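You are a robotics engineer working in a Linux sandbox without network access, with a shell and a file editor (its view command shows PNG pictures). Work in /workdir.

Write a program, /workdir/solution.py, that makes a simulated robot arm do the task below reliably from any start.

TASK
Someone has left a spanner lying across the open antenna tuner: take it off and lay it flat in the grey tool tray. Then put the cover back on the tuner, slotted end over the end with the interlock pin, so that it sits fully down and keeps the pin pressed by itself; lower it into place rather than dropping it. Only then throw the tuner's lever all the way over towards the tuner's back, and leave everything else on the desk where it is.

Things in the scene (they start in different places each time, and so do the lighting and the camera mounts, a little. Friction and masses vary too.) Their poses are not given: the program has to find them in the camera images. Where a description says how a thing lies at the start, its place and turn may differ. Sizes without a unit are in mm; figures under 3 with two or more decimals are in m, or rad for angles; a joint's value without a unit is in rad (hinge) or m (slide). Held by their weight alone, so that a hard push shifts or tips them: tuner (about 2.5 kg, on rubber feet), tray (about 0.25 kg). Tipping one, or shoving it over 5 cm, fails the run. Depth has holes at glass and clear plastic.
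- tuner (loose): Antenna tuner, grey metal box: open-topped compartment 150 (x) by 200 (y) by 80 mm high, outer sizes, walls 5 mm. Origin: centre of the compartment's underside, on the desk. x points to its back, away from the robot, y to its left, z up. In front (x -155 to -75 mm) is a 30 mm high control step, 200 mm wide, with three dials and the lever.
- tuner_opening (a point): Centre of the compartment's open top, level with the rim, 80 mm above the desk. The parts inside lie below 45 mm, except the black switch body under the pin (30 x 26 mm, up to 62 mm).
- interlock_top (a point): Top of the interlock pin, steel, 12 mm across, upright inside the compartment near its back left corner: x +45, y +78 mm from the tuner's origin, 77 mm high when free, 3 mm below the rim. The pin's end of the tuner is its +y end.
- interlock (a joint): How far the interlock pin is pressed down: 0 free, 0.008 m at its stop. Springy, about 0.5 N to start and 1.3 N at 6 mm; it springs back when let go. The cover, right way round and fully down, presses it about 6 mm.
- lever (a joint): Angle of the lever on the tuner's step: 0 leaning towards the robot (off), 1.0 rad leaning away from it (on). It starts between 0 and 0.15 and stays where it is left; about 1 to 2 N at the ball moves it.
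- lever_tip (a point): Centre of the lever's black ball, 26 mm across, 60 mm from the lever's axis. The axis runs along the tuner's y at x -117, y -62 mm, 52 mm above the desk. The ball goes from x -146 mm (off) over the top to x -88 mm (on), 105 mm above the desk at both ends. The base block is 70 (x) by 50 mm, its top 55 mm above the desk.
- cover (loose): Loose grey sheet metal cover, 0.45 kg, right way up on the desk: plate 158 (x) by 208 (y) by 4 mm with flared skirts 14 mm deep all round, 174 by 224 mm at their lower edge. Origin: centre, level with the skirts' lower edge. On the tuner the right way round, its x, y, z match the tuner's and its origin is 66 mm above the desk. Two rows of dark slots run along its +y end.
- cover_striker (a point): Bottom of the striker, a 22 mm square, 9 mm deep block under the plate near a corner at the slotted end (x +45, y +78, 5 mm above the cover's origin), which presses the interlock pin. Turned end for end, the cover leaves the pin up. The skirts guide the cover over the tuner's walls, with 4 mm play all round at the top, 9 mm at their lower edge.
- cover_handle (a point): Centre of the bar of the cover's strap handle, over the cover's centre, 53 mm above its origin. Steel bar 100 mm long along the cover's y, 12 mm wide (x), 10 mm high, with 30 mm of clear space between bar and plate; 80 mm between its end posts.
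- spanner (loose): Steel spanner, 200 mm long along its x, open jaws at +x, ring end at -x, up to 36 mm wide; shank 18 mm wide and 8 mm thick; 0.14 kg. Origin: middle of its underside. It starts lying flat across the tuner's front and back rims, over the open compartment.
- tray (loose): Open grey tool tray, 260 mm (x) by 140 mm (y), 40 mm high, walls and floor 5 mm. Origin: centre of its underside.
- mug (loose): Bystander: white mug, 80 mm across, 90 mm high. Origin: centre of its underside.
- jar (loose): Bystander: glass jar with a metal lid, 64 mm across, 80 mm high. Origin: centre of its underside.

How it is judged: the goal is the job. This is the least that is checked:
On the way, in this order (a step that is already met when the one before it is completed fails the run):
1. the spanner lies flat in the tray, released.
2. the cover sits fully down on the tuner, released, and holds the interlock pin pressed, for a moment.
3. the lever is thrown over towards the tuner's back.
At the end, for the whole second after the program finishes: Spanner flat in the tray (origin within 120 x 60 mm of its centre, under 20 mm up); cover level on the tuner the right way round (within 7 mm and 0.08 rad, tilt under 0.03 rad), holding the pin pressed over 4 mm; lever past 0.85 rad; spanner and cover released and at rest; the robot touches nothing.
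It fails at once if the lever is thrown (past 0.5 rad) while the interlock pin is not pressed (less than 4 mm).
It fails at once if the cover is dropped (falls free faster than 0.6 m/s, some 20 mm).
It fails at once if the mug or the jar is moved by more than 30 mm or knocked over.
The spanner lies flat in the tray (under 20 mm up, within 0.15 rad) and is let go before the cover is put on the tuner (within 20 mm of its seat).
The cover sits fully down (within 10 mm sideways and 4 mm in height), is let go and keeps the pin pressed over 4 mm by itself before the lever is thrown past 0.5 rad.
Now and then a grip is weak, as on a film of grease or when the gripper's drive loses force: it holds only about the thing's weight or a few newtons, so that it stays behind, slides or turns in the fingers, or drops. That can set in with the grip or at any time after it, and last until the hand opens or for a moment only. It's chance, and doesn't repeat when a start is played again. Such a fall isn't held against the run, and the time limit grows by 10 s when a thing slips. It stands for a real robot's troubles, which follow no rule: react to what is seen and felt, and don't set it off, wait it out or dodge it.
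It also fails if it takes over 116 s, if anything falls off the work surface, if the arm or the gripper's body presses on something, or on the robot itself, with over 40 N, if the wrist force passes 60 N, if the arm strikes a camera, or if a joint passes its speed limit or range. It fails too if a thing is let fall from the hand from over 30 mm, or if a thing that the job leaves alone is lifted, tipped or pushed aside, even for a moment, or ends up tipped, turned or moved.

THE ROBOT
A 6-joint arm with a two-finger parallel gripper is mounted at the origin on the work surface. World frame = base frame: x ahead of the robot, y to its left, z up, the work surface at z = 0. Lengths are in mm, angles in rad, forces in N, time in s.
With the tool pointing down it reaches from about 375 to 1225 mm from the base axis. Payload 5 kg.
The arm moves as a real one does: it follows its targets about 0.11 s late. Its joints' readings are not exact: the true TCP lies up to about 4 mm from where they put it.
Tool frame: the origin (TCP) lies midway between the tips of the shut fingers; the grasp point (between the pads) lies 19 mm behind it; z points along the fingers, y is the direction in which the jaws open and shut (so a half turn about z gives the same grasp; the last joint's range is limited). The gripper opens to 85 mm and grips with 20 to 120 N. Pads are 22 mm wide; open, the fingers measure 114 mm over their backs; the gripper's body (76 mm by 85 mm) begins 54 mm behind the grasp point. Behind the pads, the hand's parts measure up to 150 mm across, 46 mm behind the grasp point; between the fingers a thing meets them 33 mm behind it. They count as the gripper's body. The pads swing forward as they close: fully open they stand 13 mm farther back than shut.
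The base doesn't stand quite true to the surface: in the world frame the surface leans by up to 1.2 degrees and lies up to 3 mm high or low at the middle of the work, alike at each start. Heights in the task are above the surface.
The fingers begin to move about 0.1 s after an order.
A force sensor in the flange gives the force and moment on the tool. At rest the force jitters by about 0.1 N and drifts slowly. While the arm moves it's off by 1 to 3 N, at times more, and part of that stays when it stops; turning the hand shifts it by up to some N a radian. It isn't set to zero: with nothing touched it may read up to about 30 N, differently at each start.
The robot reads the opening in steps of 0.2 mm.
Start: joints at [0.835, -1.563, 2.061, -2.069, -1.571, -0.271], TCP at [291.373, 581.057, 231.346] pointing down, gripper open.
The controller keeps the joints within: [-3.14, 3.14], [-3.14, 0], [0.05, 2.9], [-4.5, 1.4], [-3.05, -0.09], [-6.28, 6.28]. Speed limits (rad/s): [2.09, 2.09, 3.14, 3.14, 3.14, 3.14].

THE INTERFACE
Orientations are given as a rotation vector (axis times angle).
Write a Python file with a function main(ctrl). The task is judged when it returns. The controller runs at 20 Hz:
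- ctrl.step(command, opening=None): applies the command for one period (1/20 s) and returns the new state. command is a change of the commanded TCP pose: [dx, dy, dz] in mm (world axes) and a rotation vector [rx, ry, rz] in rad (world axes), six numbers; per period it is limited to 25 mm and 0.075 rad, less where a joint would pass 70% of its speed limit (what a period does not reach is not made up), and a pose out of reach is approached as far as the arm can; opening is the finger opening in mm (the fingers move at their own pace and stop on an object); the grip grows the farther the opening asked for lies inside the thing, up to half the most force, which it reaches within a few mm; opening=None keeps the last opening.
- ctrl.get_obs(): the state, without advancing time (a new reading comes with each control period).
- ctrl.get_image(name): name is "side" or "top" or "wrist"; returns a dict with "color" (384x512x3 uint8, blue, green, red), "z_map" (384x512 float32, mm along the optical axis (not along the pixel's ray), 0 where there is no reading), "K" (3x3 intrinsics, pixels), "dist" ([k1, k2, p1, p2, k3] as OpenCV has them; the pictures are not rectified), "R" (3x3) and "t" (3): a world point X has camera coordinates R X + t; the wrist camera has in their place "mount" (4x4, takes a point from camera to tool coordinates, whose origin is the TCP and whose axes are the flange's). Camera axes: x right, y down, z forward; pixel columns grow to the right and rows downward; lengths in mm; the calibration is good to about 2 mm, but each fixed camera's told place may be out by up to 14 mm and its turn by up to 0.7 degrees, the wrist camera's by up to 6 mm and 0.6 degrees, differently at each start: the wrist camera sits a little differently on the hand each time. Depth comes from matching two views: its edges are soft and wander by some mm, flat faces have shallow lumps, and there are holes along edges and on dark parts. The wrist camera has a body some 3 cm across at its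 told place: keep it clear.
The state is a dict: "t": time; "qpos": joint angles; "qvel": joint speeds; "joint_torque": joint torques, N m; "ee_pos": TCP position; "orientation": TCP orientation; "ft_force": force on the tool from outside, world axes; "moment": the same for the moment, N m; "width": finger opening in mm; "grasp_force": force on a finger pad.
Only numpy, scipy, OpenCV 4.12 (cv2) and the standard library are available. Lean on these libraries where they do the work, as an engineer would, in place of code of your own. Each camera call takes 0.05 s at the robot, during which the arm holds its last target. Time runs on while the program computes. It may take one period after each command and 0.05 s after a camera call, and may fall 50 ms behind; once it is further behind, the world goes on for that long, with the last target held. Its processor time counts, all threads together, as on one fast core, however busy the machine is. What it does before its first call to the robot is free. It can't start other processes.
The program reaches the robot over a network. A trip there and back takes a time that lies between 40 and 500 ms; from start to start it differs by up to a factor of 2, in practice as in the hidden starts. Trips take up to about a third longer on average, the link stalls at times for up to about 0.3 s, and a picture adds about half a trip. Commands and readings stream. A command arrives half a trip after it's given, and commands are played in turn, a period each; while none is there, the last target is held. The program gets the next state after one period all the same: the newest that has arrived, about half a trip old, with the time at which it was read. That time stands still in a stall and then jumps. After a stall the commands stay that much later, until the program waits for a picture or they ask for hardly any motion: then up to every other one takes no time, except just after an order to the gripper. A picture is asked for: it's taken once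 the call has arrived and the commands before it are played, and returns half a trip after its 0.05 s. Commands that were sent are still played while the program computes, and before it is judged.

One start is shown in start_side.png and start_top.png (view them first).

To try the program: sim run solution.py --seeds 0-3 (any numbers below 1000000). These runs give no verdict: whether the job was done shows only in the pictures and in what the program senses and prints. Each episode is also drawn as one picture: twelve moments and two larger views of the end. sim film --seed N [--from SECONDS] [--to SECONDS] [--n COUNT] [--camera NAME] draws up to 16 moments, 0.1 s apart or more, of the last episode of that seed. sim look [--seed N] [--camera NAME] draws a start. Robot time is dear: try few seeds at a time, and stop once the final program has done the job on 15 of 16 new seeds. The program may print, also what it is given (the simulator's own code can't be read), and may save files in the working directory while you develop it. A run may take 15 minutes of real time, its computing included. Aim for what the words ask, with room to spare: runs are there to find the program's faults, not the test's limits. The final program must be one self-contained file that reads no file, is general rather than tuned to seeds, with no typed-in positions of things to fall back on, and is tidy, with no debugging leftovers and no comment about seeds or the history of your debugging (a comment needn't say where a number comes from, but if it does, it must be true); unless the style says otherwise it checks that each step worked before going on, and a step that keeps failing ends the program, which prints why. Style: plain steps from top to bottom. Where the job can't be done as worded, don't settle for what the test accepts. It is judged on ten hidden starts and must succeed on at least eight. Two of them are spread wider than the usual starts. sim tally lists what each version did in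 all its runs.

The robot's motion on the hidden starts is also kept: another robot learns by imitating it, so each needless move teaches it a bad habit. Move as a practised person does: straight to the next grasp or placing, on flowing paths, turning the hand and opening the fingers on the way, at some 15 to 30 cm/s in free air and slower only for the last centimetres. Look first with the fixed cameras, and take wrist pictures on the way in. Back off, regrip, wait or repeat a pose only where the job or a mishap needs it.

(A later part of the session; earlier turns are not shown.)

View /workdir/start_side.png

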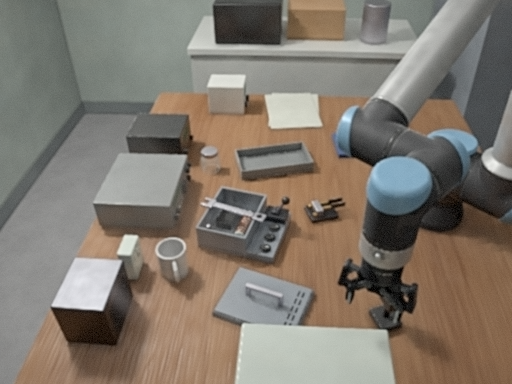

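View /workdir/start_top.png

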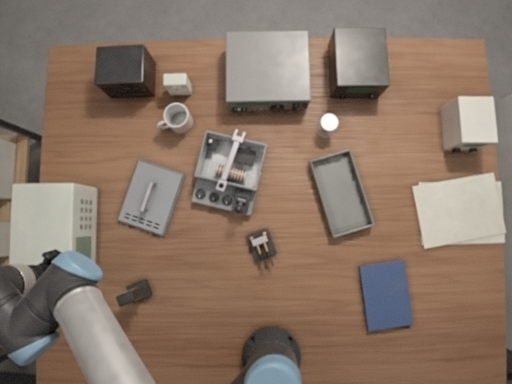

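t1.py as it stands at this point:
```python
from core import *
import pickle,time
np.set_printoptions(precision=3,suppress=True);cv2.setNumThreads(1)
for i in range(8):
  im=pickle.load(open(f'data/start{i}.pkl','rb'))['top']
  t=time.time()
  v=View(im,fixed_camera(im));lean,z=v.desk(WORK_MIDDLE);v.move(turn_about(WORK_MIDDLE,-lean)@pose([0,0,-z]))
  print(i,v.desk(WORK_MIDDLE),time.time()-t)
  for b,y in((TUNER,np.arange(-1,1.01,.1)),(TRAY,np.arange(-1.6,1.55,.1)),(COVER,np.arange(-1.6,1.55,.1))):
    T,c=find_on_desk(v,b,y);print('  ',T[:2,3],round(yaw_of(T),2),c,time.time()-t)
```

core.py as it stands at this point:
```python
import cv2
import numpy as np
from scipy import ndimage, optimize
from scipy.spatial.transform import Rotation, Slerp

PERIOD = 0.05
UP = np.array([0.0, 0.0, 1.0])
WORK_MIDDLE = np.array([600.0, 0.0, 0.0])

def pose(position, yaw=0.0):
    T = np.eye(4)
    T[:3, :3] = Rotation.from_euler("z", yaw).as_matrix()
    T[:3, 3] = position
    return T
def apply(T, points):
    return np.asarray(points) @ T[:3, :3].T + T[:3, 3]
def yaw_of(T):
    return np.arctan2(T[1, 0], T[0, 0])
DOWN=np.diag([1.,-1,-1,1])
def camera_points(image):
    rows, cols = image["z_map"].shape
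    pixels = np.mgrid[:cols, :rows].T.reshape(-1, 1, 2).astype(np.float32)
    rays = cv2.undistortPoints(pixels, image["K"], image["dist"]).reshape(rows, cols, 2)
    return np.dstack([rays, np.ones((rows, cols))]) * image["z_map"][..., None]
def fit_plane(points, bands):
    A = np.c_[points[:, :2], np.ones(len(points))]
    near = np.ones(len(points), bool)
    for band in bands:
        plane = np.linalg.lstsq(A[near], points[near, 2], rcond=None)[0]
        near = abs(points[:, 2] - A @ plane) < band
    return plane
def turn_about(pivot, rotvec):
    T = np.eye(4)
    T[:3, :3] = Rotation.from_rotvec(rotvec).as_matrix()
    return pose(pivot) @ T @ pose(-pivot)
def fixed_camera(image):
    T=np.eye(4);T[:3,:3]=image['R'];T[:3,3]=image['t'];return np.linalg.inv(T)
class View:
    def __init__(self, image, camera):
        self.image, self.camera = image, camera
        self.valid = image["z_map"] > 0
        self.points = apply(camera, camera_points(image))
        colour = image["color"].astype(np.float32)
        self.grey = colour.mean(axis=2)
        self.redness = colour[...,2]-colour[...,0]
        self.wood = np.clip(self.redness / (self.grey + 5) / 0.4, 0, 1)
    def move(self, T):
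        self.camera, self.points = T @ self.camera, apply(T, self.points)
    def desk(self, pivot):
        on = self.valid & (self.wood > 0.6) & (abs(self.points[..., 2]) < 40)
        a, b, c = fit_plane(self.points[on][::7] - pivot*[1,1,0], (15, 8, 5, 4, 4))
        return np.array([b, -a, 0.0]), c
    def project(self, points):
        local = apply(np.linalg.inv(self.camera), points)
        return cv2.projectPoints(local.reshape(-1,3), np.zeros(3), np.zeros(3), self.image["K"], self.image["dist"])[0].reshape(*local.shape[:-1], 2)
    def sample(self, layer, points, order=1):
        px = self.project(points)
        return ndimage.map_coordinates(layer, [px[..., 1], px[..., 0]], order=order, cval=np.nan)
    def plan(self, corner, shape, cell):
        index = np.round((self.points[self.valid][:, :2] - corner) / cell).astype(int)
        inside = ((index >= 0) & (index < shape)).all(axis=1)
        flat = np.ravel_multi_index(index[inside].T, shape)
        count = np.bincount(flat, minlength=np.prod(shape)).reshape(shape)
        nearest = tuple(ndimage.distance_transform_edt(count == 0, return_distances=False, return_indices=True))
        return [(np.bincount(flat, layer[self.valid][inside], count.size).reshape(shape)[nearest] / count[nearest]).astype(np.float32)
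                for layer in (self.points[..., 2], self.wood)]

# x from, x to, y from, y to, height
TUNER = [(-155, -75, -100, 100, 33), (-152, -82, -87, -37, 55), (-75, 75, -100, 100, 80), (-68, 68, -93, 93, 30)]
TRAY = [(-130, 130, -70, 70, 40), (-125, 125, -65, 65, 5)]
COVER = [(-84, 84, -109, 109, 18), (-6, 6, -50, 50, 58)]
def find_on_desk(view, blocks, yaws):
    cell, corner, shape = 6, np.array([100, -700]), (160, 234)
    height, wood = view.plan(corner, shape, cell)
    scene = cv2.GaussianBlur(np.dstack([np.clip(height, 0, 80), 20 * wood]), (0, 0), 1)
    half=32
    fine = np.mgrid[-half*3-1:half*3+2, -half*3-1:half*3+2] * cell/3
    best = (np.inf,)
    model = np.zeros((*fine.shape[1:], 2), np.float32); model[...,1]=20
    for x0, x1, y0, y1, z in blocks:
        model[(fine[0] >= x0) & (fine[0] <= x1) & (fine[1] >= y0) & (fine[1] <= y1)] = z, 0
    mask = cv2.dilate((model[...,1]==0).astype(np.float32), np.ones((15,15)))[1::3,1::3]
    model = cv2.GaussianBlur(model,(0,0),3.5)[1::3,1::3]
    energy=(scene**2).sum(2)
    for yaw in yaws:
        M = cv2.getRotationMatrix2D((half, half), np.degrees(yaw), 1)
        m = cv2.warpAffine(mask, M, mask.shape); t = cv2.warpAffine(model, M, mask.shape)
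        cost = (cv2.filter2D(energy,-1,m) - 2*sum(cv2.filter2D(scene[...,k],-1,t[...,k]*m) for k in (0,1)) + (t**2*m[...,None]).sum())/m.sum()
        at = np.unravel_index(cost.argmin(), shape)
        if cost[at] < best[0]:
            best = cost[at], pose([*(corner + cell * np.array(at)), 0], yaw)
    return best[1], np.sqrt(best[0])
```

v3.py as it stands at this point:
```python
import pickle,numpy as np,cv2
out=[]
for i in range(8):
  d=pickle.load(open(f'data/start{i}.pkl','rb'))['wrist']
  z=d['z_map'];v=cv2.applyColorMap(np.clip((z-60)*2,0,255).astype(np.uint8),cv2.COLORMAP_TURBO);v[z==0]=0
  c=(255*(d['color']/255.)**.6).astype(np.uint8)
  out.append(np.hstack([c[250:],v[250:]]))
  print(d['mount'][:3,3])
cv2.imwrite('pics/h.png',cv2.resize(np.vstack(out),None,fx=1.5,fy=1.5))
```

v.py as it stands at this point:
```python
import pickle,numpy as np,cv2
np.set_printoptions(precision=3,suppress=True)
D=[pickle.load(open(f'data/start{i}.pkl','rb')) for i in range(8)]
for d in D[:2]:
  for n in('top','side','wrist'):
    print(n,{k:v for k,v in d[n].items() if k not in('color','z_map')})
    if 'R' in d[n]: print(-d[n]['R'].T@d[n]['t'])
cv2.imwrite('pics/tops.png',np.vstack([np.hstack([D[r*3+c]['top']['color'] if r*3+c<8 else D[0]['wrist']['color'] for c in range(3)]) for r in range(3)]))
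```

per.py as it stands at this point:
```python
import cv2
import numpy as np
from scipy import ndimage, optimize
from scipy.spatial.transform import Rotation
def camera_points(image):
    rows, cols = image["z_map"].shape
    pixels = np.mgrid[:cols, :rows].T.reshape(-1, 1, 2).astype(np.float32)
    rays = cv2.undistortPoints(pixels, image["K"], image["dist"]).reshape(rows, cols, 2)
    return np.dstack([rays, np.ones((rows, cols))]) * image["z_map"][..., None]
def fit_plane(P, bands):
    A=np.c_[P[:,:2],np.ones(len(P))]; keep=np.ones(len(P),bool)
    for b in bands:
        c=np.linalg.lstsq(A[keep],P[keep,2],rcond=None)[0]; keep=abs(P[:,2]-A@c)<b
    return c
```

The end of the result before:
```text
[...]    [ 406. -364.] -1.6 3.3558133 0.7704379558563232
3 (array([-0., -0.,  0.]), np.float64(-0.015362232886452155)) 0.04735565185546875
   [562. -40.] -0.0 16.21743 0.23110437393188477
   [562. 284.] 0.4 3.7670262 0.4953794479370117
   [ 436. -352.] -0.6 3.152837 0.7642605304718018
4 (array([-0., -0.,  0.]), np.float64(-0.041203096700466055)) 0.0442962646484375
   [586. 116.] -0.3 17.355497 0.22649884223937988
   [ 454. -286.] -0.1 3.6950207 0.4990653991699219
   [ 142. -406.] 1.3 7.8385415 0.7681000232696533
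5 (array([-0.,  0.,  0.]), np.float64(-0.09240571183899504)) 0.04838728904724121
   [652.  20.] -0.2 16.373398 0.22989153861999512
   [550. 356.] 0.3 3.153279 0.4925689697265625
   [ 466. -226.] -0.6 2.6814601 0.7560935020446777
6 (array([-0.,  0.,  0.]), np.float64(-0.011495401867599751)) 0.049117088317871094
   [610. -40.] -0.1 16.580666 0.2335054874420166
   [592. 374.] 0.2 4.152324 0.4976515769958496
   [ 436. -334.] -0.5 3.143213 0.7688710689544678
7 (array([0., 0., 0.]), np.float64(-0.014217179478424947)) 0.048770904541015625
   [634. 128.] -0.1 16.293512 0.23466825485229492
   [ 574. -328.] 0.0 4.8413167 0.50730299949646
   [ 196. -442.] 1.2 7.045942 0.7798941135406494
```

```bash
cd /workdir; python3 - <<'E'
s=open('core.py').read()
s=s.replace("inside = ((index >= 0) & (index < shape)).all(axis=1)","inside = ((index >= 0) & (index < shape)).all(axis=1)&(self.points[self.valid][:,2]<200)")
open('core.py','w').write(s)
E
OMP_NUM_THREADS=1 python3 t1.py | awk 'NR%4==0'
cat > harness.txt <<'E'

import pickle as _p, time as _t
_main = main
class _Rec:
    def __init__(s,c): s.c=c; s.log=[]; s.ims=[]
    def step(s,cmd,opening=None):
        o=s.c.step(cmd,opening); s.log.append((np.array(cmd),opening,o)); return o
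    def get_obs(s): return s.c.get_obs()
    def get_image(s,n):
        im=s.c.get_image(n); s.ims.append((n,im,s.c.get_obs(),len(s.log))); return im
def main(ctrl):
    r=_Rec(ctrl)
    try: _main(r)
    finally:
        print('end t',ctrl.get_obs()['t'])
        r.get_image('side'); r.get_image('wrist')
        k=str(_t.time_ns()); print('KEY',k)
        _p.dump((r.log,r.ims),open('/workdir/data/k%s.pkl'%k,'wb'))
E
cat > go.py <<'E'
import sys,subprocess,re,os
src=''.join(open(f).read() for f in sys.argv[2:])
open('_dev.py','w').write(src+open('harness.txt').read())
out=subprocess.run(['sim','run','_dev.py','--seeds',sys.argv[1]],capture_output=True,text=True)
tag=os.environ.get('TAG','run')
for l in (out.stdout+out.stderr).splitlines():
    m=re.match(r'seed (\d+)',l)
    if m: seed=m[1]
    m=re.search(r'KEY (\d+)',l)
    if m: os.replace(f'data/k{m[1]}.pkl',f'data/{tag}{seed}.pkl')
    else: print(l)
E
cat > exp1.py <<'E'

def go(ctrl,cur,T,opening=None):
    d=T[:3,3]-cur[:3,3]; r=Rotation.from_matrix(T[:3,:3]@cur[:3,:3].T).as_rotvec()
    n=int(max(np.linalg.norm(d)/9,np.linalg.norm(r)/.035,10))
    s=np.diff((1-np.cos(np.linspace(0,np.pi,n+1)))/2)
    for k in s: ctrl.step(np.r_[d,r]*k,opening)
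    return T
def main(ctrl):
    o=ctrl.get_obs();cur=pose(o['ee_pos']);cur[:3,:3]=Rotation.from_rotvec(o['orientation']).as_matrix()
    im=ctrl.get_image('top');ctrl.get_image('side')
    v=View(im,fixed_camera(im));lean,z=v.desk(WORK_MIDDLE);v.move(turn_about(WORK_MIDDLE,-lean)@pose([0,0,-z]))
    tuner,tray,cover=[find_on_desk(v,b,y)[0] for b,y in((TUNER,np.arange(-1,1.01,.1)),(TRAY,np.arange(-1.6,1.55,.1)),(COVER,np.arange(-3.1,0.05,.1)))]
    cur=go(ctrl,cur,tuner@pose([-25,0,200])@DOWN,46); ctrl.get_image('wrist'); ctrl.get_image('wrist');ctrl.get_image('top');ctrl.get_image('side')
    cur=go(ctrl,cur,cover@pose([0,-10,170],np.pi/2)@DOWN); ctrl.get_image('wrist')
E
TAG=e python3 go.py 0-3 core.py exp1.py
cat > v6.py <<'E'
import pickle,numpy as np,cv2
from core import *
np.set_printoptions(precision=2,suppress=True)
rows=[]
for i in range(4):
  log,ims=pickle.load(open(f'data/e{i}.pkl','rb'));r=[]
  for k in (2,3,6): print(ims[k][2]['t'],ims[k][2]['ee_pos'],ims[k][2]['width'],log[ims[k][3]-1][2]['t'])
  for k in (2,6):
    n,im,o,_=ims[k];cur=pose(o['ee_pos']);cur[:3,:3]=Rotation.from_rotvec(o['orientation']).as_matrix()
    v=View(im,cur@im['mount']);print(v.desk(o['ee_pos'])[0]*1000,v.desk(o['ee_pos'])[1])
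    c=cv2.applyColorMap(np.clip((v.points[...,2]+10)*2,0,255).astype(np.uint8),cv2.COLORMAP_TURBO);c[~v.valid]=0
    r+=[im['color'],c]
  rows.append(np.hstack(r))
cv2.imwrite('pics/h.png',np.vstack(rows))
E
python3 v6.py
```

View /workdir/pics/h.png

```text
   [ 514. -292.] 1.0 2.6119764 0.6670536994934082
   [412. 428.] -1.6 3.3838663 0.6028220653533936
   [ 406. -364.] -1.6 3.3558133 0.6093025207519531
   [ 436. -352.] -0.6 3.152837 0.6071364879608154
   [412. 416.] 0.2 2.993122 0.5708913803100586
   [ 466. -226.] -0.6 2.6814601 0.5892806053161621
   [ 436. -334.] -0.5 3.143213 0.615586519241333
   [448. 398.] 1.1 2.9847877 0.5771069526672363
seed 0: ran (10.67 s, 0.47 s of it while the program computed)
  peaks (forces smoothed over 0.04 s; joint_speed as a share of its limit): {'wrist_N': 0.96, 'joint_speed': 0.27}
  printed:
    end t 8.4417
seed 1: ran (10.42 s, 0.47 s of it while the program computed)
  peaks (forces smoothed over 0.04 s; joint_speed as a share of its limit): {'wrist_N': 1.15, 'joint_speed': 0.25}
  printed:
    end t 8.2083
seed 2: ran (12.02 s, 0.57 s of it while the program computed)
  peaks (forces smoothed over 0.04 s; joint_speed as a share of its limit): {'wrist_N': 0.95, 'joint_speed': 0.28}
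  printed:
    end t 9.6167
seed 3: ran (10.75 s, 0.55 s of it while the program computed)
  peaks (forces smoothed over 0.04 s; joint_speed as a share of its limit): {'wrist_N': 0.74, 'joint_speed': 0.42}
  printed:
    end t 8.65
seed 0 drawn, picture: /workdir/pics/film_12_0.png
seed 1 drawn, picture: /workdir/pics/film_12_1.png
seed 2 drawn, picture: /workdir/pics/film_12_2.png
seed 3 drawn, picture: /workdir/pics/film_12_3.png
4 run
5.225 [585.09  -7.44 199.99] 45.954 4.7917
5.6417 [585.13  -7.5  200.  ] 45.954 4.7917
8.4417 [ 505.43 -286.74  170.  ] 45.954 8.025
[ 17.67 -13.17   0.  ] 2.044031285208783
[ 17.27 -15.84   0.  ] -2.443601635895043
4.6417 [592.06 108.7  199.99] 45.954 4.2333
4.9917 [592.12 108.61 200.  ] 45.954 4.2333
8.2083 [402.07 428.13 170.  ] 45.954 7.8
[ 10.48 -11.79   0.  ] 4.6012624305402365
[ 14.38 -13.59   0.  ] 5.126221623744999
5.025 [579.49  90.97 199.99] 45.954 4.425
5.5 [579.5   90.97 200.  ] 45.954 4.425
9.6167 [ 396.04 -363.61  170.  ] 45.954 9.15
[  4.74 -14.33   0.  ] 1.5348240157270174
[  3.41 -12.02   0.  ] -6.12949409818168
5.2917 [536.96 -39.92 199.99] 45.954 4.9
5.65 [537. -40. 200.] 45.954 4.9
8.65 [ 430.42 -360.04  170.  ] 45.954 8.2083
[ 13.12 -11.34   0.  ] 2.9356037088178644
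[ 7.1  -6.39  0.  ] -2.3541516411055965
```

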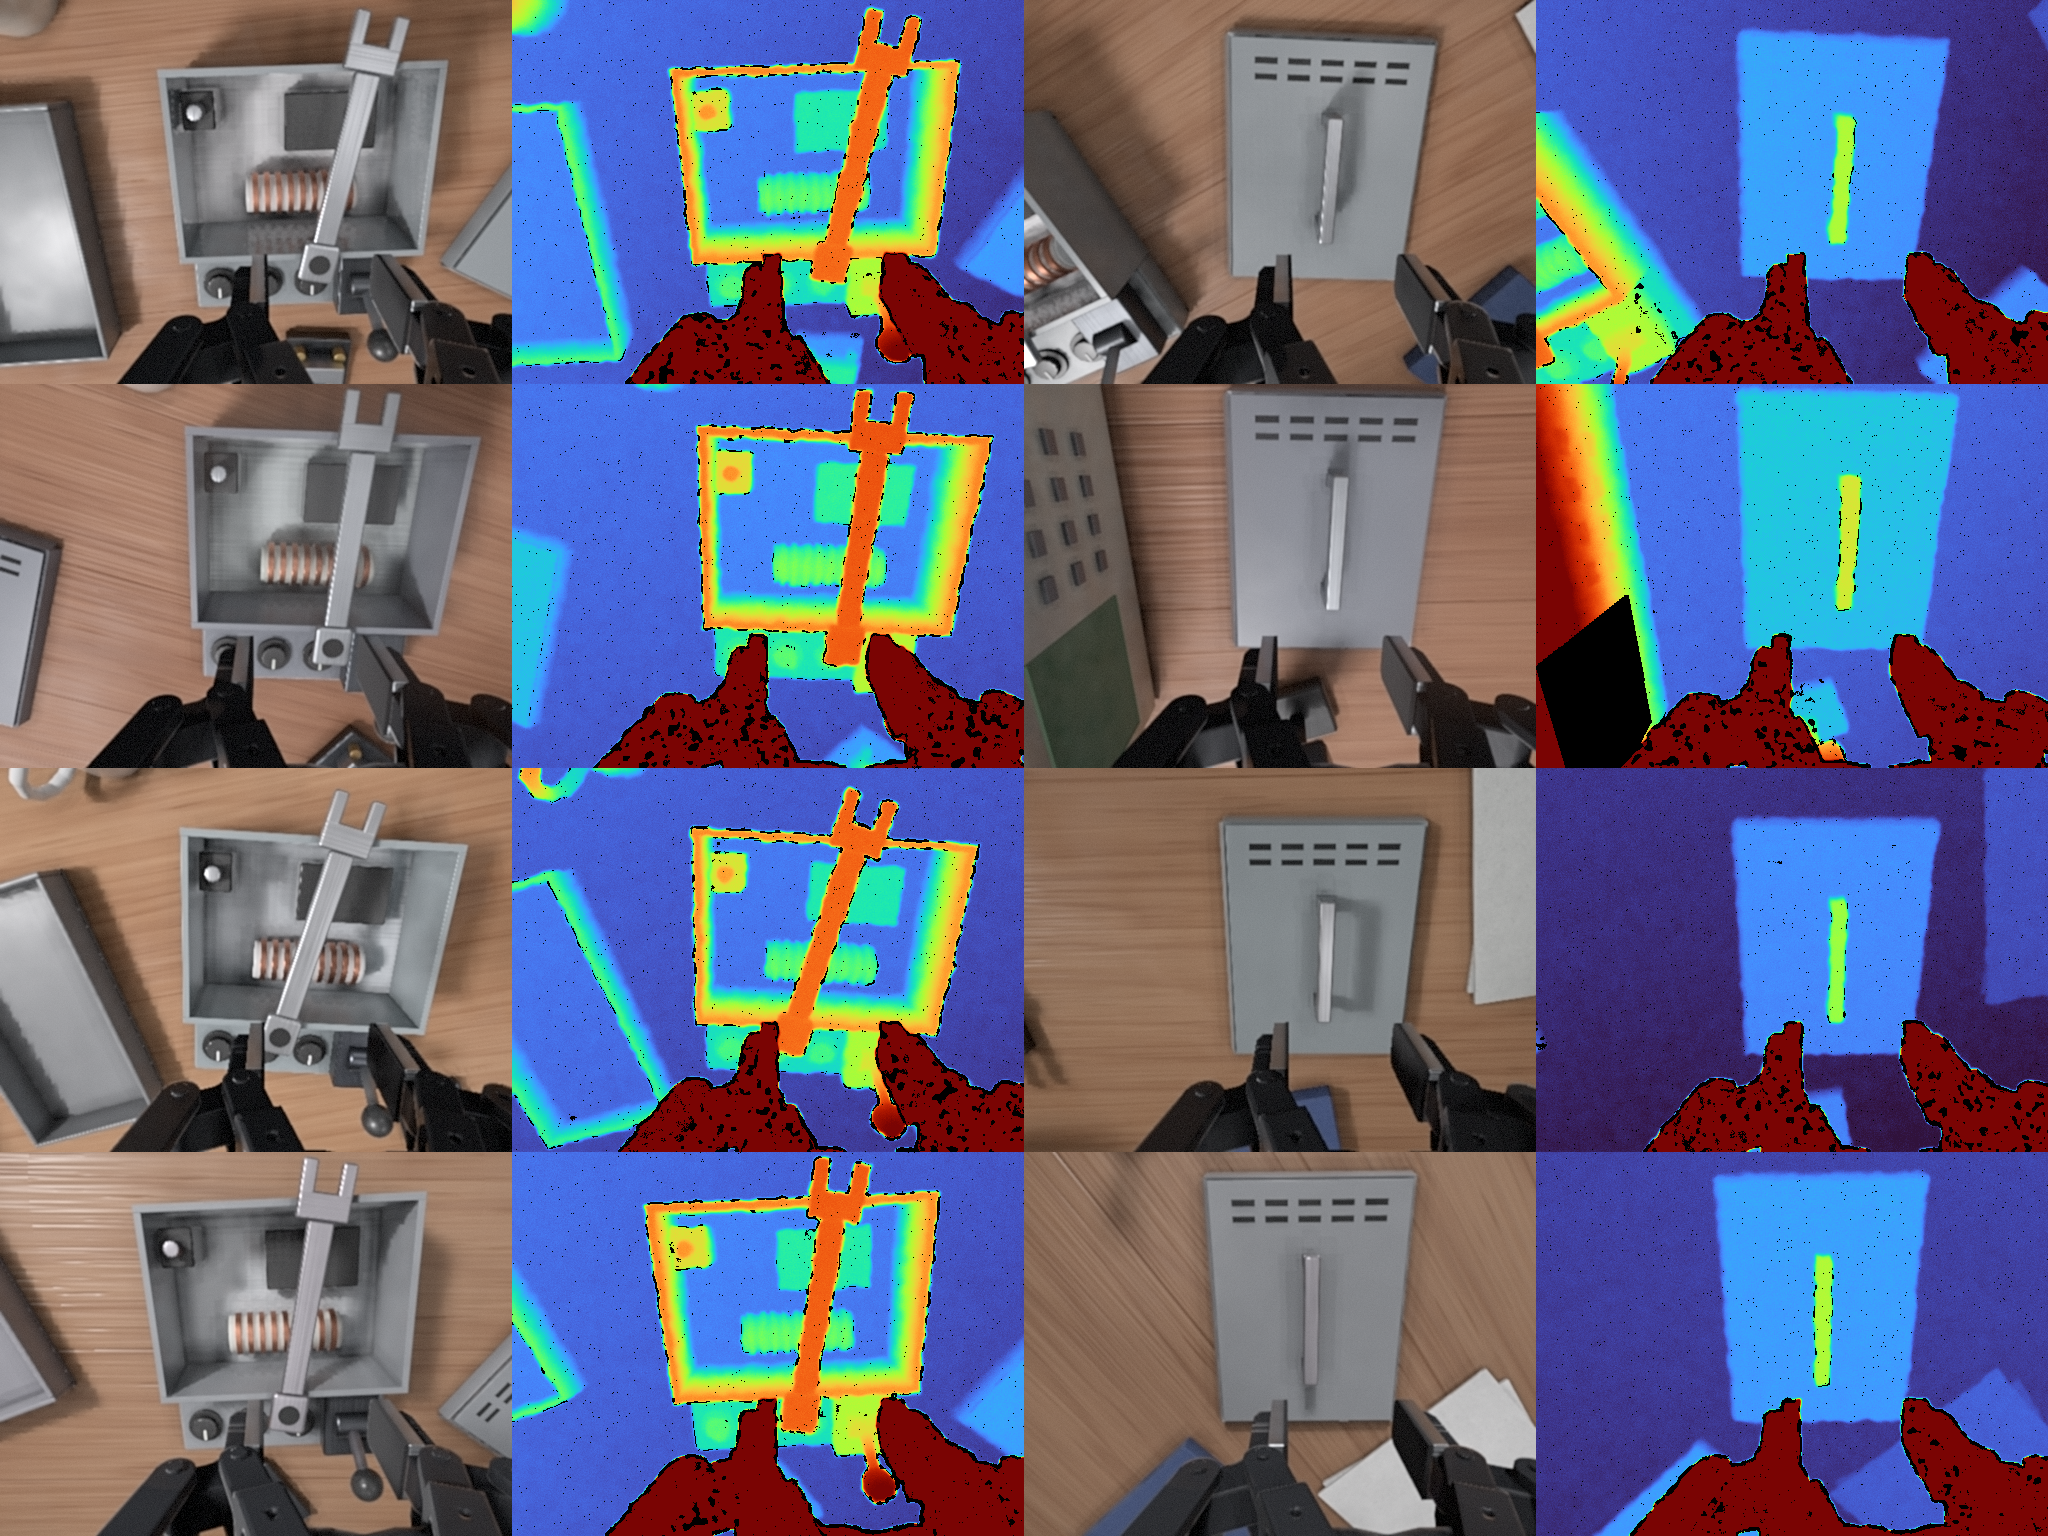

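```bash
cd /workdir; cat > solution.py <<'E'
"""Put the spanner in the tray and the cover on the tuner, then throw the lever.

Poses are 4x4 matrices in the desk frame: the world frame leaned so that z stands
square to the desk. Units are mm, rad, N and s. The steps are in main(), at the end.
"""
import cv2
import numpy as np
from scipy import ndimage, optimize
from scipy.spatial.transform import Rotation, Slerp

PERIOD = 0.05
FAST, MEDIUM, SLOW, CREEP = 270.0, 160.0, 50.0, 8.0  # mm/s
TURN_RATE = 1.3  # rad/s
OPENING = 46.0
PAD_WIDTH = 22.0
GRASP_POINT = 19.0  # behind the TCP
BUMP_FORCE = 20.0
TRIES = 4
TALLEST = 200.0  # whatever is seen higher than this is the robot
WORK_MIDDLE = np.array([600.0, 0.0, 0.0])  # the desk frame leans about this point
DOWN = np.diag([1.0, -1.0, -1.0, 1.0])  # tool pointing down, jaws along y

# Rough shapes for the top camera, later blocks overriding earlier: x0, x1, y0, y1, height.
TUNER_BLOCKS = [(-155, -75, -100, 100, 33), (-152, -82, -87, -37, 55),
                (-75, 75, -100, 100, 80), (-68, 68, -93, 93, 30)]
TRAY_BLOCKS = [(-130, 130, -70, 70, 40), (-125, 125, -65, 65, 5)]
COVER_BLOCKS = [(-84, 84, -109, 109, 18), (-6, 6, -50, 50, 58)]

# Top faces for the wrist camera: rectangles x0, x1, y0, y1.
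RIM_FACE = [(-75, -70, -100, 100), (70, 75, -100, 100), (-75, 75, -100, -95), (-75, 75, 95, 100)]
PLATE_FACE = [(-81, 81, -106, 106)]
SPANNER_FACE = [(-100, -72, -14, 14), (-72, 60, -9, 9), (60, 80, -18, 18),
                (80, 100, -18, -9), (80, 100, 9, 18)]

RIM_HEIGHT = 80.0
SEAT_HEIGHT = 66.0
PLATE_HEIGHT = 18.0
HANDLE_HEIGHT = 53.0
SPANNER_THICKNESS = 8.0
TRAY_FLOOR = 5.0
LEVER_AXIS = np.array([-117.0, -62.0, 52.0])
LEVER_LENGTH = 60.0
BALL_RADIUS = 13.0


class Failure(Exception):
    """A step cannot be completed."""


# ---------------------------------------------------------------- geometry

def pose(position=(0, 0, 0), yaw=0.0, rotvec=None):
    T = np.eye(4)
    T[:3, :3] = Rotation.from_rotvec([0, 0, yaw] if rotvec is None else rotvec).as_matrix()
    T[:3, 3] = position
    return T


def apply(T, points):
    return np.asarray(points) @ T[:3, :3].T + T[:3, 3]


def within(T, points):
    """The points in the coordinates of frame T."""
    return apply(np.linalg.inv(T), points)


def raised(T, dz):
    return pose([0, 0, dz]) @ T


def at_height(T, z):
    return raised(T, z - T[2, 3])


def yaw_of(T):
    return np.arctan2(T[1, 0], T[0, 0])


def tilt_of(T):
    return np.arccos(min(abs(T[2, 2]), 1.0))


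def upright(T):
    return pose(T[:3, 3], yaw_of(T))


def turn_about(pivot, rotvec):
    return pose(pivot, rotvec=rotvec) @ pose(-pivot)


def nearer_half_turn(T, other):
    """T or T turned end for end, whichever points more like the other."""
    return T if T[:3, 0] @ other[:3, 0] >= 0 else T @ pose(yaw=np.pi)


def in_box(points, half_x, half_y):
    return points[(abs(points[:, 0]) < half_x) & (abs(points[:, 1]) < half_y)]


def fit_plane(points, bands):
    """The frame on the z axis whose xy plane holds most of the points."""
    A = np.c_[points[:, :2], np.ones(len(points))]
    near = np.ones(len(points), bool)
    for band in (*bands, bands[-1]):
        a, b, c = np.linalg.lstsq(A[near], points[near, 2], rcond=None)[0]
        near = abs(points[:, 2] - A @ [a, b, c]) < band
    slope = np.hypot(a, b) + 1e-9
    return pose([0, 0, c], rotvec=np.array([b, -a, 0]) * np.arctan(slope) / slope)


# ---------------------------------------------------------------- pictures

class View:
    """A picture with a point in space for each pixel."""

    def __init__(self, image, camera):
        self.image, self.camera = image, camera
        depth = image["z_map"]
        pixels = np.mgrid[:depth.shape[1], :depth.shape[0]].T.astype(np.float32)
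        rays = cv2.undistortPoints(pixels.reshape(-1, 1, 2), image["K"], image["dist"])
        self.points = apply(camera, np.dstack([rays.reshape(pixels.shape) * depth[..., None], depth]))
        self.valid = depth > 0
        blue, green, red = cv2.split(image["color"].astype(np.float32))
        self.grey = (blue + green + red) / 3
        self.wood = np.clip((red - blue) / (self.grey + 5) / 0.4, 0, 1)

    def move(self, T):
        self.camera, self.points = T @ self.camera, apply(T, self.points)

    def cloud(self, frame):
        return within(frame, self.points[self.valid])

    def desk_at(self, place):
        """The desk's lean and its height under a place, as a frame on the z axis."""
        bare = self.valid & (self.wood > 0.6) & (abs(self.points[..., 2]) < 40)
        return fit_plane(self.points[bare][::7] - [place[0], place[1], 0], (15, 8, 5, 4))

    def pixels(self, points):
        """The pixels in which points appear, and whether each of them has a reading."""
        local = within(self.camera, points)
        uv = cv2.projectPoints(local.reshape(-1, 3), np.zeros(3), np.zeros(3),
                               self.image["K"], self.image["dist"])[0]
        wanted = np.round(uv.reshape(*local.shape[:-1], 2)[..., ::-1])
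        held = np.clip(wanted, 0, np.array(self.valid.shape) - 1).astype(int)
        index = held[..., 0], held[..., 1]
        return index, (held == wanted).all(axis=-1) & self.valid[index]

    def plan(self, corner, shape, cell):
        """Maps from above (rows along x): height, woodiness, distance to the nearest reading."""
        cells = np.round((self.points[..., :2] - corner) / cell).astype(int)
        use = self.valid & (self.points[..., 2] < TALLEST) & ((cells >= 0) & (cells < shape)).all(axis=2)
        flat = np.ravel_multi_index(cells[use].T, shape)
        count, height, wood = (np.bincount(flat, weights, np.prod(shape)).reshape(shape)
                               for weights in (None, self.points[use][:, 2], self.wood[use]))
        gap, nearest = ndimage.distance_transform_edt(count == 0, return_indices=True)
        height, wood = (np.float32(m[tuple(nearest)] / count[tuple(nearest)]) for m in (height, wood))
        return height, wood, gap * cell


def fixed_view(ctrl, name):
    image = ctrl.get_image(name)
    return View(image, np.linalg.inv(pose(image["t"], rotvec=Rotation.from_matrix(image["R"]).as_rotvec())))


def survey(ctrl):
    """The desk frame in the world, and the top camera's view in that frame."""
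    top, side = fixed_view(ctrl, "top"), fixed_view(ctrl, "side")
    desks = [view.desk_at(WORK_MIDDLE) for view in (top, side)]
    lean = Rotation.from_matrix([desk[:3, :3] for desk in desks]).mean().as_rotvec()
    top.move(pose(WORK_MIDDLE) @ np.linalg.inv(desks[0]) @ pose(-WORK_MIDDLE))
    return turn_about(WORK_MIDDLE, lean), top


def tip_setback(width):
    """How far behind the TCP the fingertips stand at an opening."""
    return 13.0 * (max(width - 12.0, 0.0) / 73.0) ** 2.2


def mount_error(view, width):
    """How far off the open pads appear in a wrist view given in tool coordinates."""
    points = view.points[view.valid]
    pads = in_box(points[abs(points[:, 2] + 22) < 10], 20, width / 2 + 14)
    if len(pads) < 200:
        raise Failure("the wrist camera does not see the fingers")
    x = np.median(pads[pads[:, 0] > np.percentile(pads[:, 0], 97) - 1.5, 0])
    inner_face = pads[(pads[:, 1] > 0) & (abs(pads[:, 0] - x + 10) < 7)]
    y = np.median(inner_face[:, 1]) - width / 2
    edges = points[(abs(points[:, 0] - x) < 2) & (abs(abs(points[:, 1] - y) - width / 2 - 3) < 2.5)]
    z = np.percentile(edges[abs(edges[:, 2] + 5) < 15, 2], 98) + tip_setback(width)
    return np.array([x - PAD_WIDTH / 2, y, z])


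# ---------------------------------------------------------------- finding things

def find_on_desk(view, name, blocks, max_yaw, max_misfit):
    """A thing's rough pose, by matching its heights and outline in the top view."""
    cell, corner, shape, half = 6, np.array([100, -700]), (160, 234), 32
    height, wood, _ = view.plan(corner, shape, cell)
    scene = [cv2.GaussianBlur(layer, (0, 0), 1) for layer in (np.clip(height, 0, 80), 20 * wood)]
    x, y = np.mgrid[-half * cell:half * cell + 1:2, -half * cell:half * cell + 1:2]
    solid = np.zeros(x.shape, np.float32)
    for x0, x1, y0, y1, z in blocks:
        solid[(x >= x0) & (x <= x1) & (y >= y0) & (y <= y1)] = z
    reach = cv2.dilate(np.float32(solid > 0), np.ones((15, 15)))
    model = cv2.GaussianBlur(np.dstack([reach, solid, np.float32(solid == 0) * 20]), (0, 0), 3.5)[::3, ::3]
    matches = []
    for yaw in np.arange(-max_yaw, max_yaw, 0.1):
        turn = cv2.getRotationMatrix2D((half, half), np.degrees(yaw), 1)
        weight, *layers = cv2.split(cv2.warpAffine(model, turn, model.shape[:2]))
        weight = weight / weight.sum()
        cost = cv2.filter2D(scene[0] ** 2 + scene[1] ** 2, -1, weight)
        for seen, wanted in zip(scene, layers):
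            cost += (wanted ** 2 * weight).sum() - 2 * cv2.filter2D(seen, -1, wanted * weight)
        at = np.unravel_index(cost.argmin(), shape)
        matches.append((np.sqrt(cost[at]), at, yaw))
    misfit, at, yaw = min(matches)
    if misfit > max_misfit:
        raise Failure(f"the {name} is not to be seen on the desk")
    return pose([*(corner + cell * np.array(at)), 0], yaw)


def fit_face(view, guess, face, slack):
    """Slide and turn a flat face in the xy plane of the guess until it fits the depth.

    Returns the pose and a score: the share of the face that is seen in the plane,
    less the share where the camera sees through it.
    """
    cell = 1.5
    half = np.ceil(np.abs(face).reshape(-1, 2, 2).max(axis=(0, 2)) / cell).astype(int)
    wide = half + round(slack / cell)
    x, y = np.mgrid[-wide[0]:wide[0] + 1, -wide[1]:wide[1] + 1] * cell
    index, seen = view.pixels(apply(guess, np.dstack([x, y, 0 * x])))
    above = within(guess, view.points[index])[..., 2]
    evidence = np.float32(seen & (abs(above) <= 3.5)) - np.float32(seen & (above < -3.5))
    on_face = np.any([(x >= x0) & (x <= x1) & (y >= y0) & (y <= y1) for x0, x1, y0, y1 in face], axis=0)
    samples = np.c_[x[on_face], y[on_face], 0 * x[on_face]]

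    def misfit(p, layer):
        cells = apply(pose([p[0], p[1], 0], p[2] / 100), samples)[:, :2] / cell + wide
        return -ndimage.map_coordinates(layer, cells.T, order=1).mean()

    coarse, fine = (cv2.GaussianBlur(evidence, (0, 0), blur / cell) for blur in (4, 2))
    overlap = cv2.filter2D(coarse, -1, np.float32(on_face), borderType=cv2.BORDER_CONSTANT)
    at = np.where((abs(x) <= slack) & (abs(y) <= slack), overlap, -np.inf).argmax()
    p = np.array([x.flat[at], y.flat[at], 0.0])
    for layer, step in ((coarse, 4.0), (fine, 1.0)):
        options = {"initial_simplex": np.vstack([p, p + step * np.eye(3)]), "xatol": step / 6, "fatol": 1}
        p = optimize.minimize(misfit, p, (layer,), "Nelder-Mead", options=options).x
    return guess @ pose([p[0], p[1], 0], p[2] / 100), -misfit(p, evidence)


def find_bars(view, near, reach, width, length, drop):
    """Frames on top of raised, flat-topped bars (x along the bar), the clearest first."""
    cell = 2.0
    half = int((reach + length / 2) / cell)
    shape = (2 * half + 1,) * 2
    height, wood, gap = view.plan(near[:2] - half * cell, shape, cell)
    height[gap > cell] = -100
    yaws = np.linspace(0, np.pi, 36, endpoint=False)
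    inner, outer = int(width / 2 / cell) - 1, int(width / 2 / cell) + 3
    heights, scores = [], []
    for yaw in yaws:
        turn = cv2.getRotationMatrix2D((half, half), -np.degrees(yaw), 1)
        h, w = (cv2.warpAffine(layer, turn, shape, flags=cv2.INTER_NEAREST) for layer in (height, wood))
        ridge = (h > 3) & (w < 0.6)
        for side in (-1, 1):
            ridge &= abs(h - np.roll(h, side * inner, axis=1)) < 3.5
            ridge &= h - np.roll(h, side * outer, axis=1) > drop
        heights.append(np.where(ridge, h, np.nan))
        scores.append(cv2.blur(np.float32(ridge), (3, int(length / cell) | 1), borderType=cv2.BORDER_CONSTANT))
    scores = np.array(scores)
    rows, cols = (np.mgrid[:shape[0], :shape[1]] - half) * cell
    for _ in range(6):
        k, row, col = np.unravel_index(scores.argmax(), scores.shape)
        if scores[k, row, col] < 0.15:
            return
        along, across = rows - rows[row, col], cols - cols[row, col]
        on = (abs(along) < length / 2) & (abs(across) <= cell) & np.isfinite(heights[k])
        slope, z = stats.siegelslopes(heights[k][on], along[on])
        yield (pose([*near[:2], 0], yaws[k])
               @ pose([rows[row, col], cols[row, col], z], rotvec=[0, -np.arctan(slope), 0]))
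        for j, yaw in enumerate(yaws):
            there = apply(pose(yaw=yaws[k] - yaw), [rows[row, col], cols[row, col], 0])
            if abs(np.sin(yaw - yaws[k])) < 0.4:
                scores[j][(abs(rows - there[0]) < length) & (abs(cols - there[1]) < 20)] = 0


def fit_tuner(view, guess):
    rim, score = fit_face(view, at_height(guess, view.desk_at(guess[:3, 3])[2, 3] + RIM_HEIGHT), RIM_FACE, 40)
    if score < 0.15:
        raise Failure("the wrist camera does not see the tuner's rim")
    return raised(rim, -RIM_HEIGHT)


def fit_spanner(view, top):
    """The spanner's pose from a rough frame on its shank, or None if it is not there."""
    shank = in_box(view.cloud(top), 60, 6)
    shank = shank[abs(shank[:, 2]) < 6]
    if len(shank) < 100:
        return None
    top = top @ fit_plane(shank, (3, 2))
    fits = [fit_face(view, top @ pose(yaw=yaw), SPANNER_FACE, 35) for yaw in (0, np.pi)]
    top, score = max(fits, key=lambda fit: fit[1])
    if score < 0.3:
        return None
    face = in_box(view.cloud(top), 100, 16)
    return top @ fit_plane(face[abs(face[:, 2]) < 3], (1.5, 1)) @ pose([0, 0, -SPANNER_THICKNESS])


def fit_cover(view, guess):
    """The cover's pose, the same way round as the guess, or None if it is not there."""
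    top = guess @ pose([0, 0, PLATE_HEIGHT])
    plate = in_box(view.cloud(top), 50, 75)[::5]
    plate = plate[(abs(plate[:, 0]) > 12) & (abs(plate[:, 2]) < 50)]
    if len(plate) < 100:
        return None
    top, score = fit_face(view, top @ fit_plane(plate, (15, 8, 4, 2)), PLATE_FACE, 35)
    return top @ pose([0, 0, -PLATE_HEIGHT]) if score > 0.35 else None


def find_spanner(view, near, reach):
    fits = (fit_spanner(view, bar) for bar in find_bars(view, near, reach, 18, 124, 4))
    return next((fit for fit in fits if fit is not None), None)


def find_cover(view, near, reach):
    """The cover, found by its handle, with y towards the slots; None if it is not there."""
    slots = cv2.morphologyEx(view.grey, cv2.MORPH_BLACKHAT, np.ones((15, 15))) > 0.25 * view.grey
    strip = np.mgrid[-65:66:2, 66:96, PLATE_HEIGHT:PLATE_HEIGHT + 1].reshape(3, -1).T
    for bar in find_bars(view, near, reach, 12, 96, 20):
        cover = fit_cover(view, bar @ pose([0, 0, -HANDLE_HEIGHT - 5], np.pi / 2))
        if cover is None:
            continue
        ways = cover, cover @ pose(yaw=np.pi)
        ends = [view.pixels(apply(way, strip)) for way in ways]
        dark = [slots[index][seen].sum() / (seen.sum() + 100) for index, seen in ends]
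        if max(dark) > 2 * min(dark) + 0.05:
            return ways[np.argmax(dark)]
    return None


def ball_centre(angle):
    return LEVER_AXIS + LEVER_LENGTH * np.array([np.sin(angle - 0.5), 0, np.cos(angle - 0.5)])


def lever_angle(view, tuner):
    points = view.cloud(tuner)
    ball = points[(np.linalg.norm(points - LEVER_AXIS, axis=1) < LEVER_LENGTH + 18) & (points[:, 2] > 106)]
    if len(ball) < 30:
        raise Failure("the lever's ball is not to be seen")
    angles = np.arange(-0.1, 1.15, 0.01)
    misfits = [np.median(abs(np.linalg.norm(ball - ball_centre(a), axis=1) - BALL_RADIUS)) for a in angles]
    return angles[np.argmin(misfits)]


def highest_on_way(view, start, end, radius):
    """The height of the tallest thing within a radius of the straight way between two poses."""
    way = end[:3, 3] - start[:3, 3]
    points = view.cloud(pose([*start[:2, 3], 0], np.arctan2(way[1], way[0])))
    beyond = points[:, 0] - np.clip(points[:, 0], 0, np.hypot(*way[:2]))
    heights = points[(np.hypot(beyond, points[:, 1]) < radius) & (points[:, 2] < TALLEST), 2]
    return np.sort(heights)[-12:].min(initial=TALLEST)
E
sed -i 's/^from scipy import ndimage, optimize$/from scipy import ndimage, optimize, stats/' solution.py
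cat > t2.py <<'E'
import solution as S
from solution import *
import pickle,time
np.set_printoptions(precision=2,suppress=True);cv2.setNumThreads(1)
ff=S.fit_face
def f2(*a):
    r=ff(*a);print('     score %.2f'%r[1]);return r
S.fit_face=f2
def draw(v,img,T,face,col=(0,255,0),k=2):
    for x0,x1,y0,y1 in face:
        P=within(v.camera,apply(T,[[x0,y0,0],[x1,y0,0],[x1,y1,0],[x0,y1,0]]))
        uv=cv2.projectPoints(P,np.zeros(3),np.zeros(3),v.image['K'],v.image['dist'])[0]
        cv2.polylines(img,[np.int32(((uv+.5)*k-.5)*16)],True,col,1,cv2.LINE_AA,4)
if __name__=='__main__':
 rows=[]
 for i in range(4):
  log,ims=pickle.load(open(f'data/e{i}.pkl','rb'));r=[]
  class C:
    def get_image(s,n): return ims[n=='side'][1]
  t=time.time()
  desk,top=survey(C())
  tuner=find_on_desk(top,'t',TUNER_BLOCKS,1,30);cover=find_on_desk(top,'t',COVER_BLOCKS,1.6,30);print('top',time.time()-t,tuner[:3,3],cover[:3,3])
  d=pickle.load(open(f'data/start{i}.pkl','rb'))['wrist'];print('open',mount_error(View(d,d['mount']),85.4))
  for k in (2,3,6):
    t=time.time()
    n,im,o,_=ims[k];cur=np.linalg.inv(desk)@pose(o['ee_pos'],rotvec=o['orientation'])
    v=View(im,im['mount']);e=mount_error(v,o['width']);print('  mount',e)
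    v.move(cur@pose(-e));D=v.desk_at(cur[:3,3]);v.move(turn_about(cur[:3,3],-Rotation.from_matrix(D[:3,:3]).as_rotvec()))
    img=cv2.resize(im['color'],None,fx=2,fy=2)
    if k<6:
        T=fit_tuner(v,tuner);sp=find_spanner(v,T[:3,3],70);print('  ',T[:3,3],yaw_of(T),sp[:3,3],sp[:3,2],time.time()-t)
        draw(v,img,raised(T,80),RIM_FACE);draw(v,img,raised(sp,8),SPANNER_FACE,(0,0,255))
    else:
        T=find_cover(v,cover[:3,3],50);print('  ',T[:3,3],yaw_of(T),T[:3,2]*100,D[2,3],time.time()-t);draw(v,img,raised(T,18),[(-79,79,-104,104),(-65,65,66,96)]);draw(v,img,raised(T,58),[(-6,6,-50,50)])
    if k!=3:r.append(img[:680,200:1000])
  rows.append(np.hstack(r))
 cv2.imwrite('pics/h.png',np.vstack(rows[:3]))
E
OMP_NUM_THREADS=1 python3 t2.py
```

View /workdir/pics/h.png

```text
top 0.47426867485046387 [616. -16.   0.] [ 514. -292.    0.]
open [-3.18  2.84 -3.64]
  mount [-3.24  2.7  -5.34]
     score 0.40
     score 0.01
     score 0.03
     score 0.00
     score 0.00
     score -0.12
     score -0.09
Traceback (most recent call last):
  File "/workdir/t2.py", line 31, in <module>
    T=fit_tuner(v,tuner);sp=find_spanner(v,T[:3,3],70);print('  ',T[:3,3],yaw_of(T),sp[:3,3],sp[:3,2],time.time()-t)
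                                                                                    ~~^^^^^^
TypeError: 'NoneType' object is not subscriptable
```

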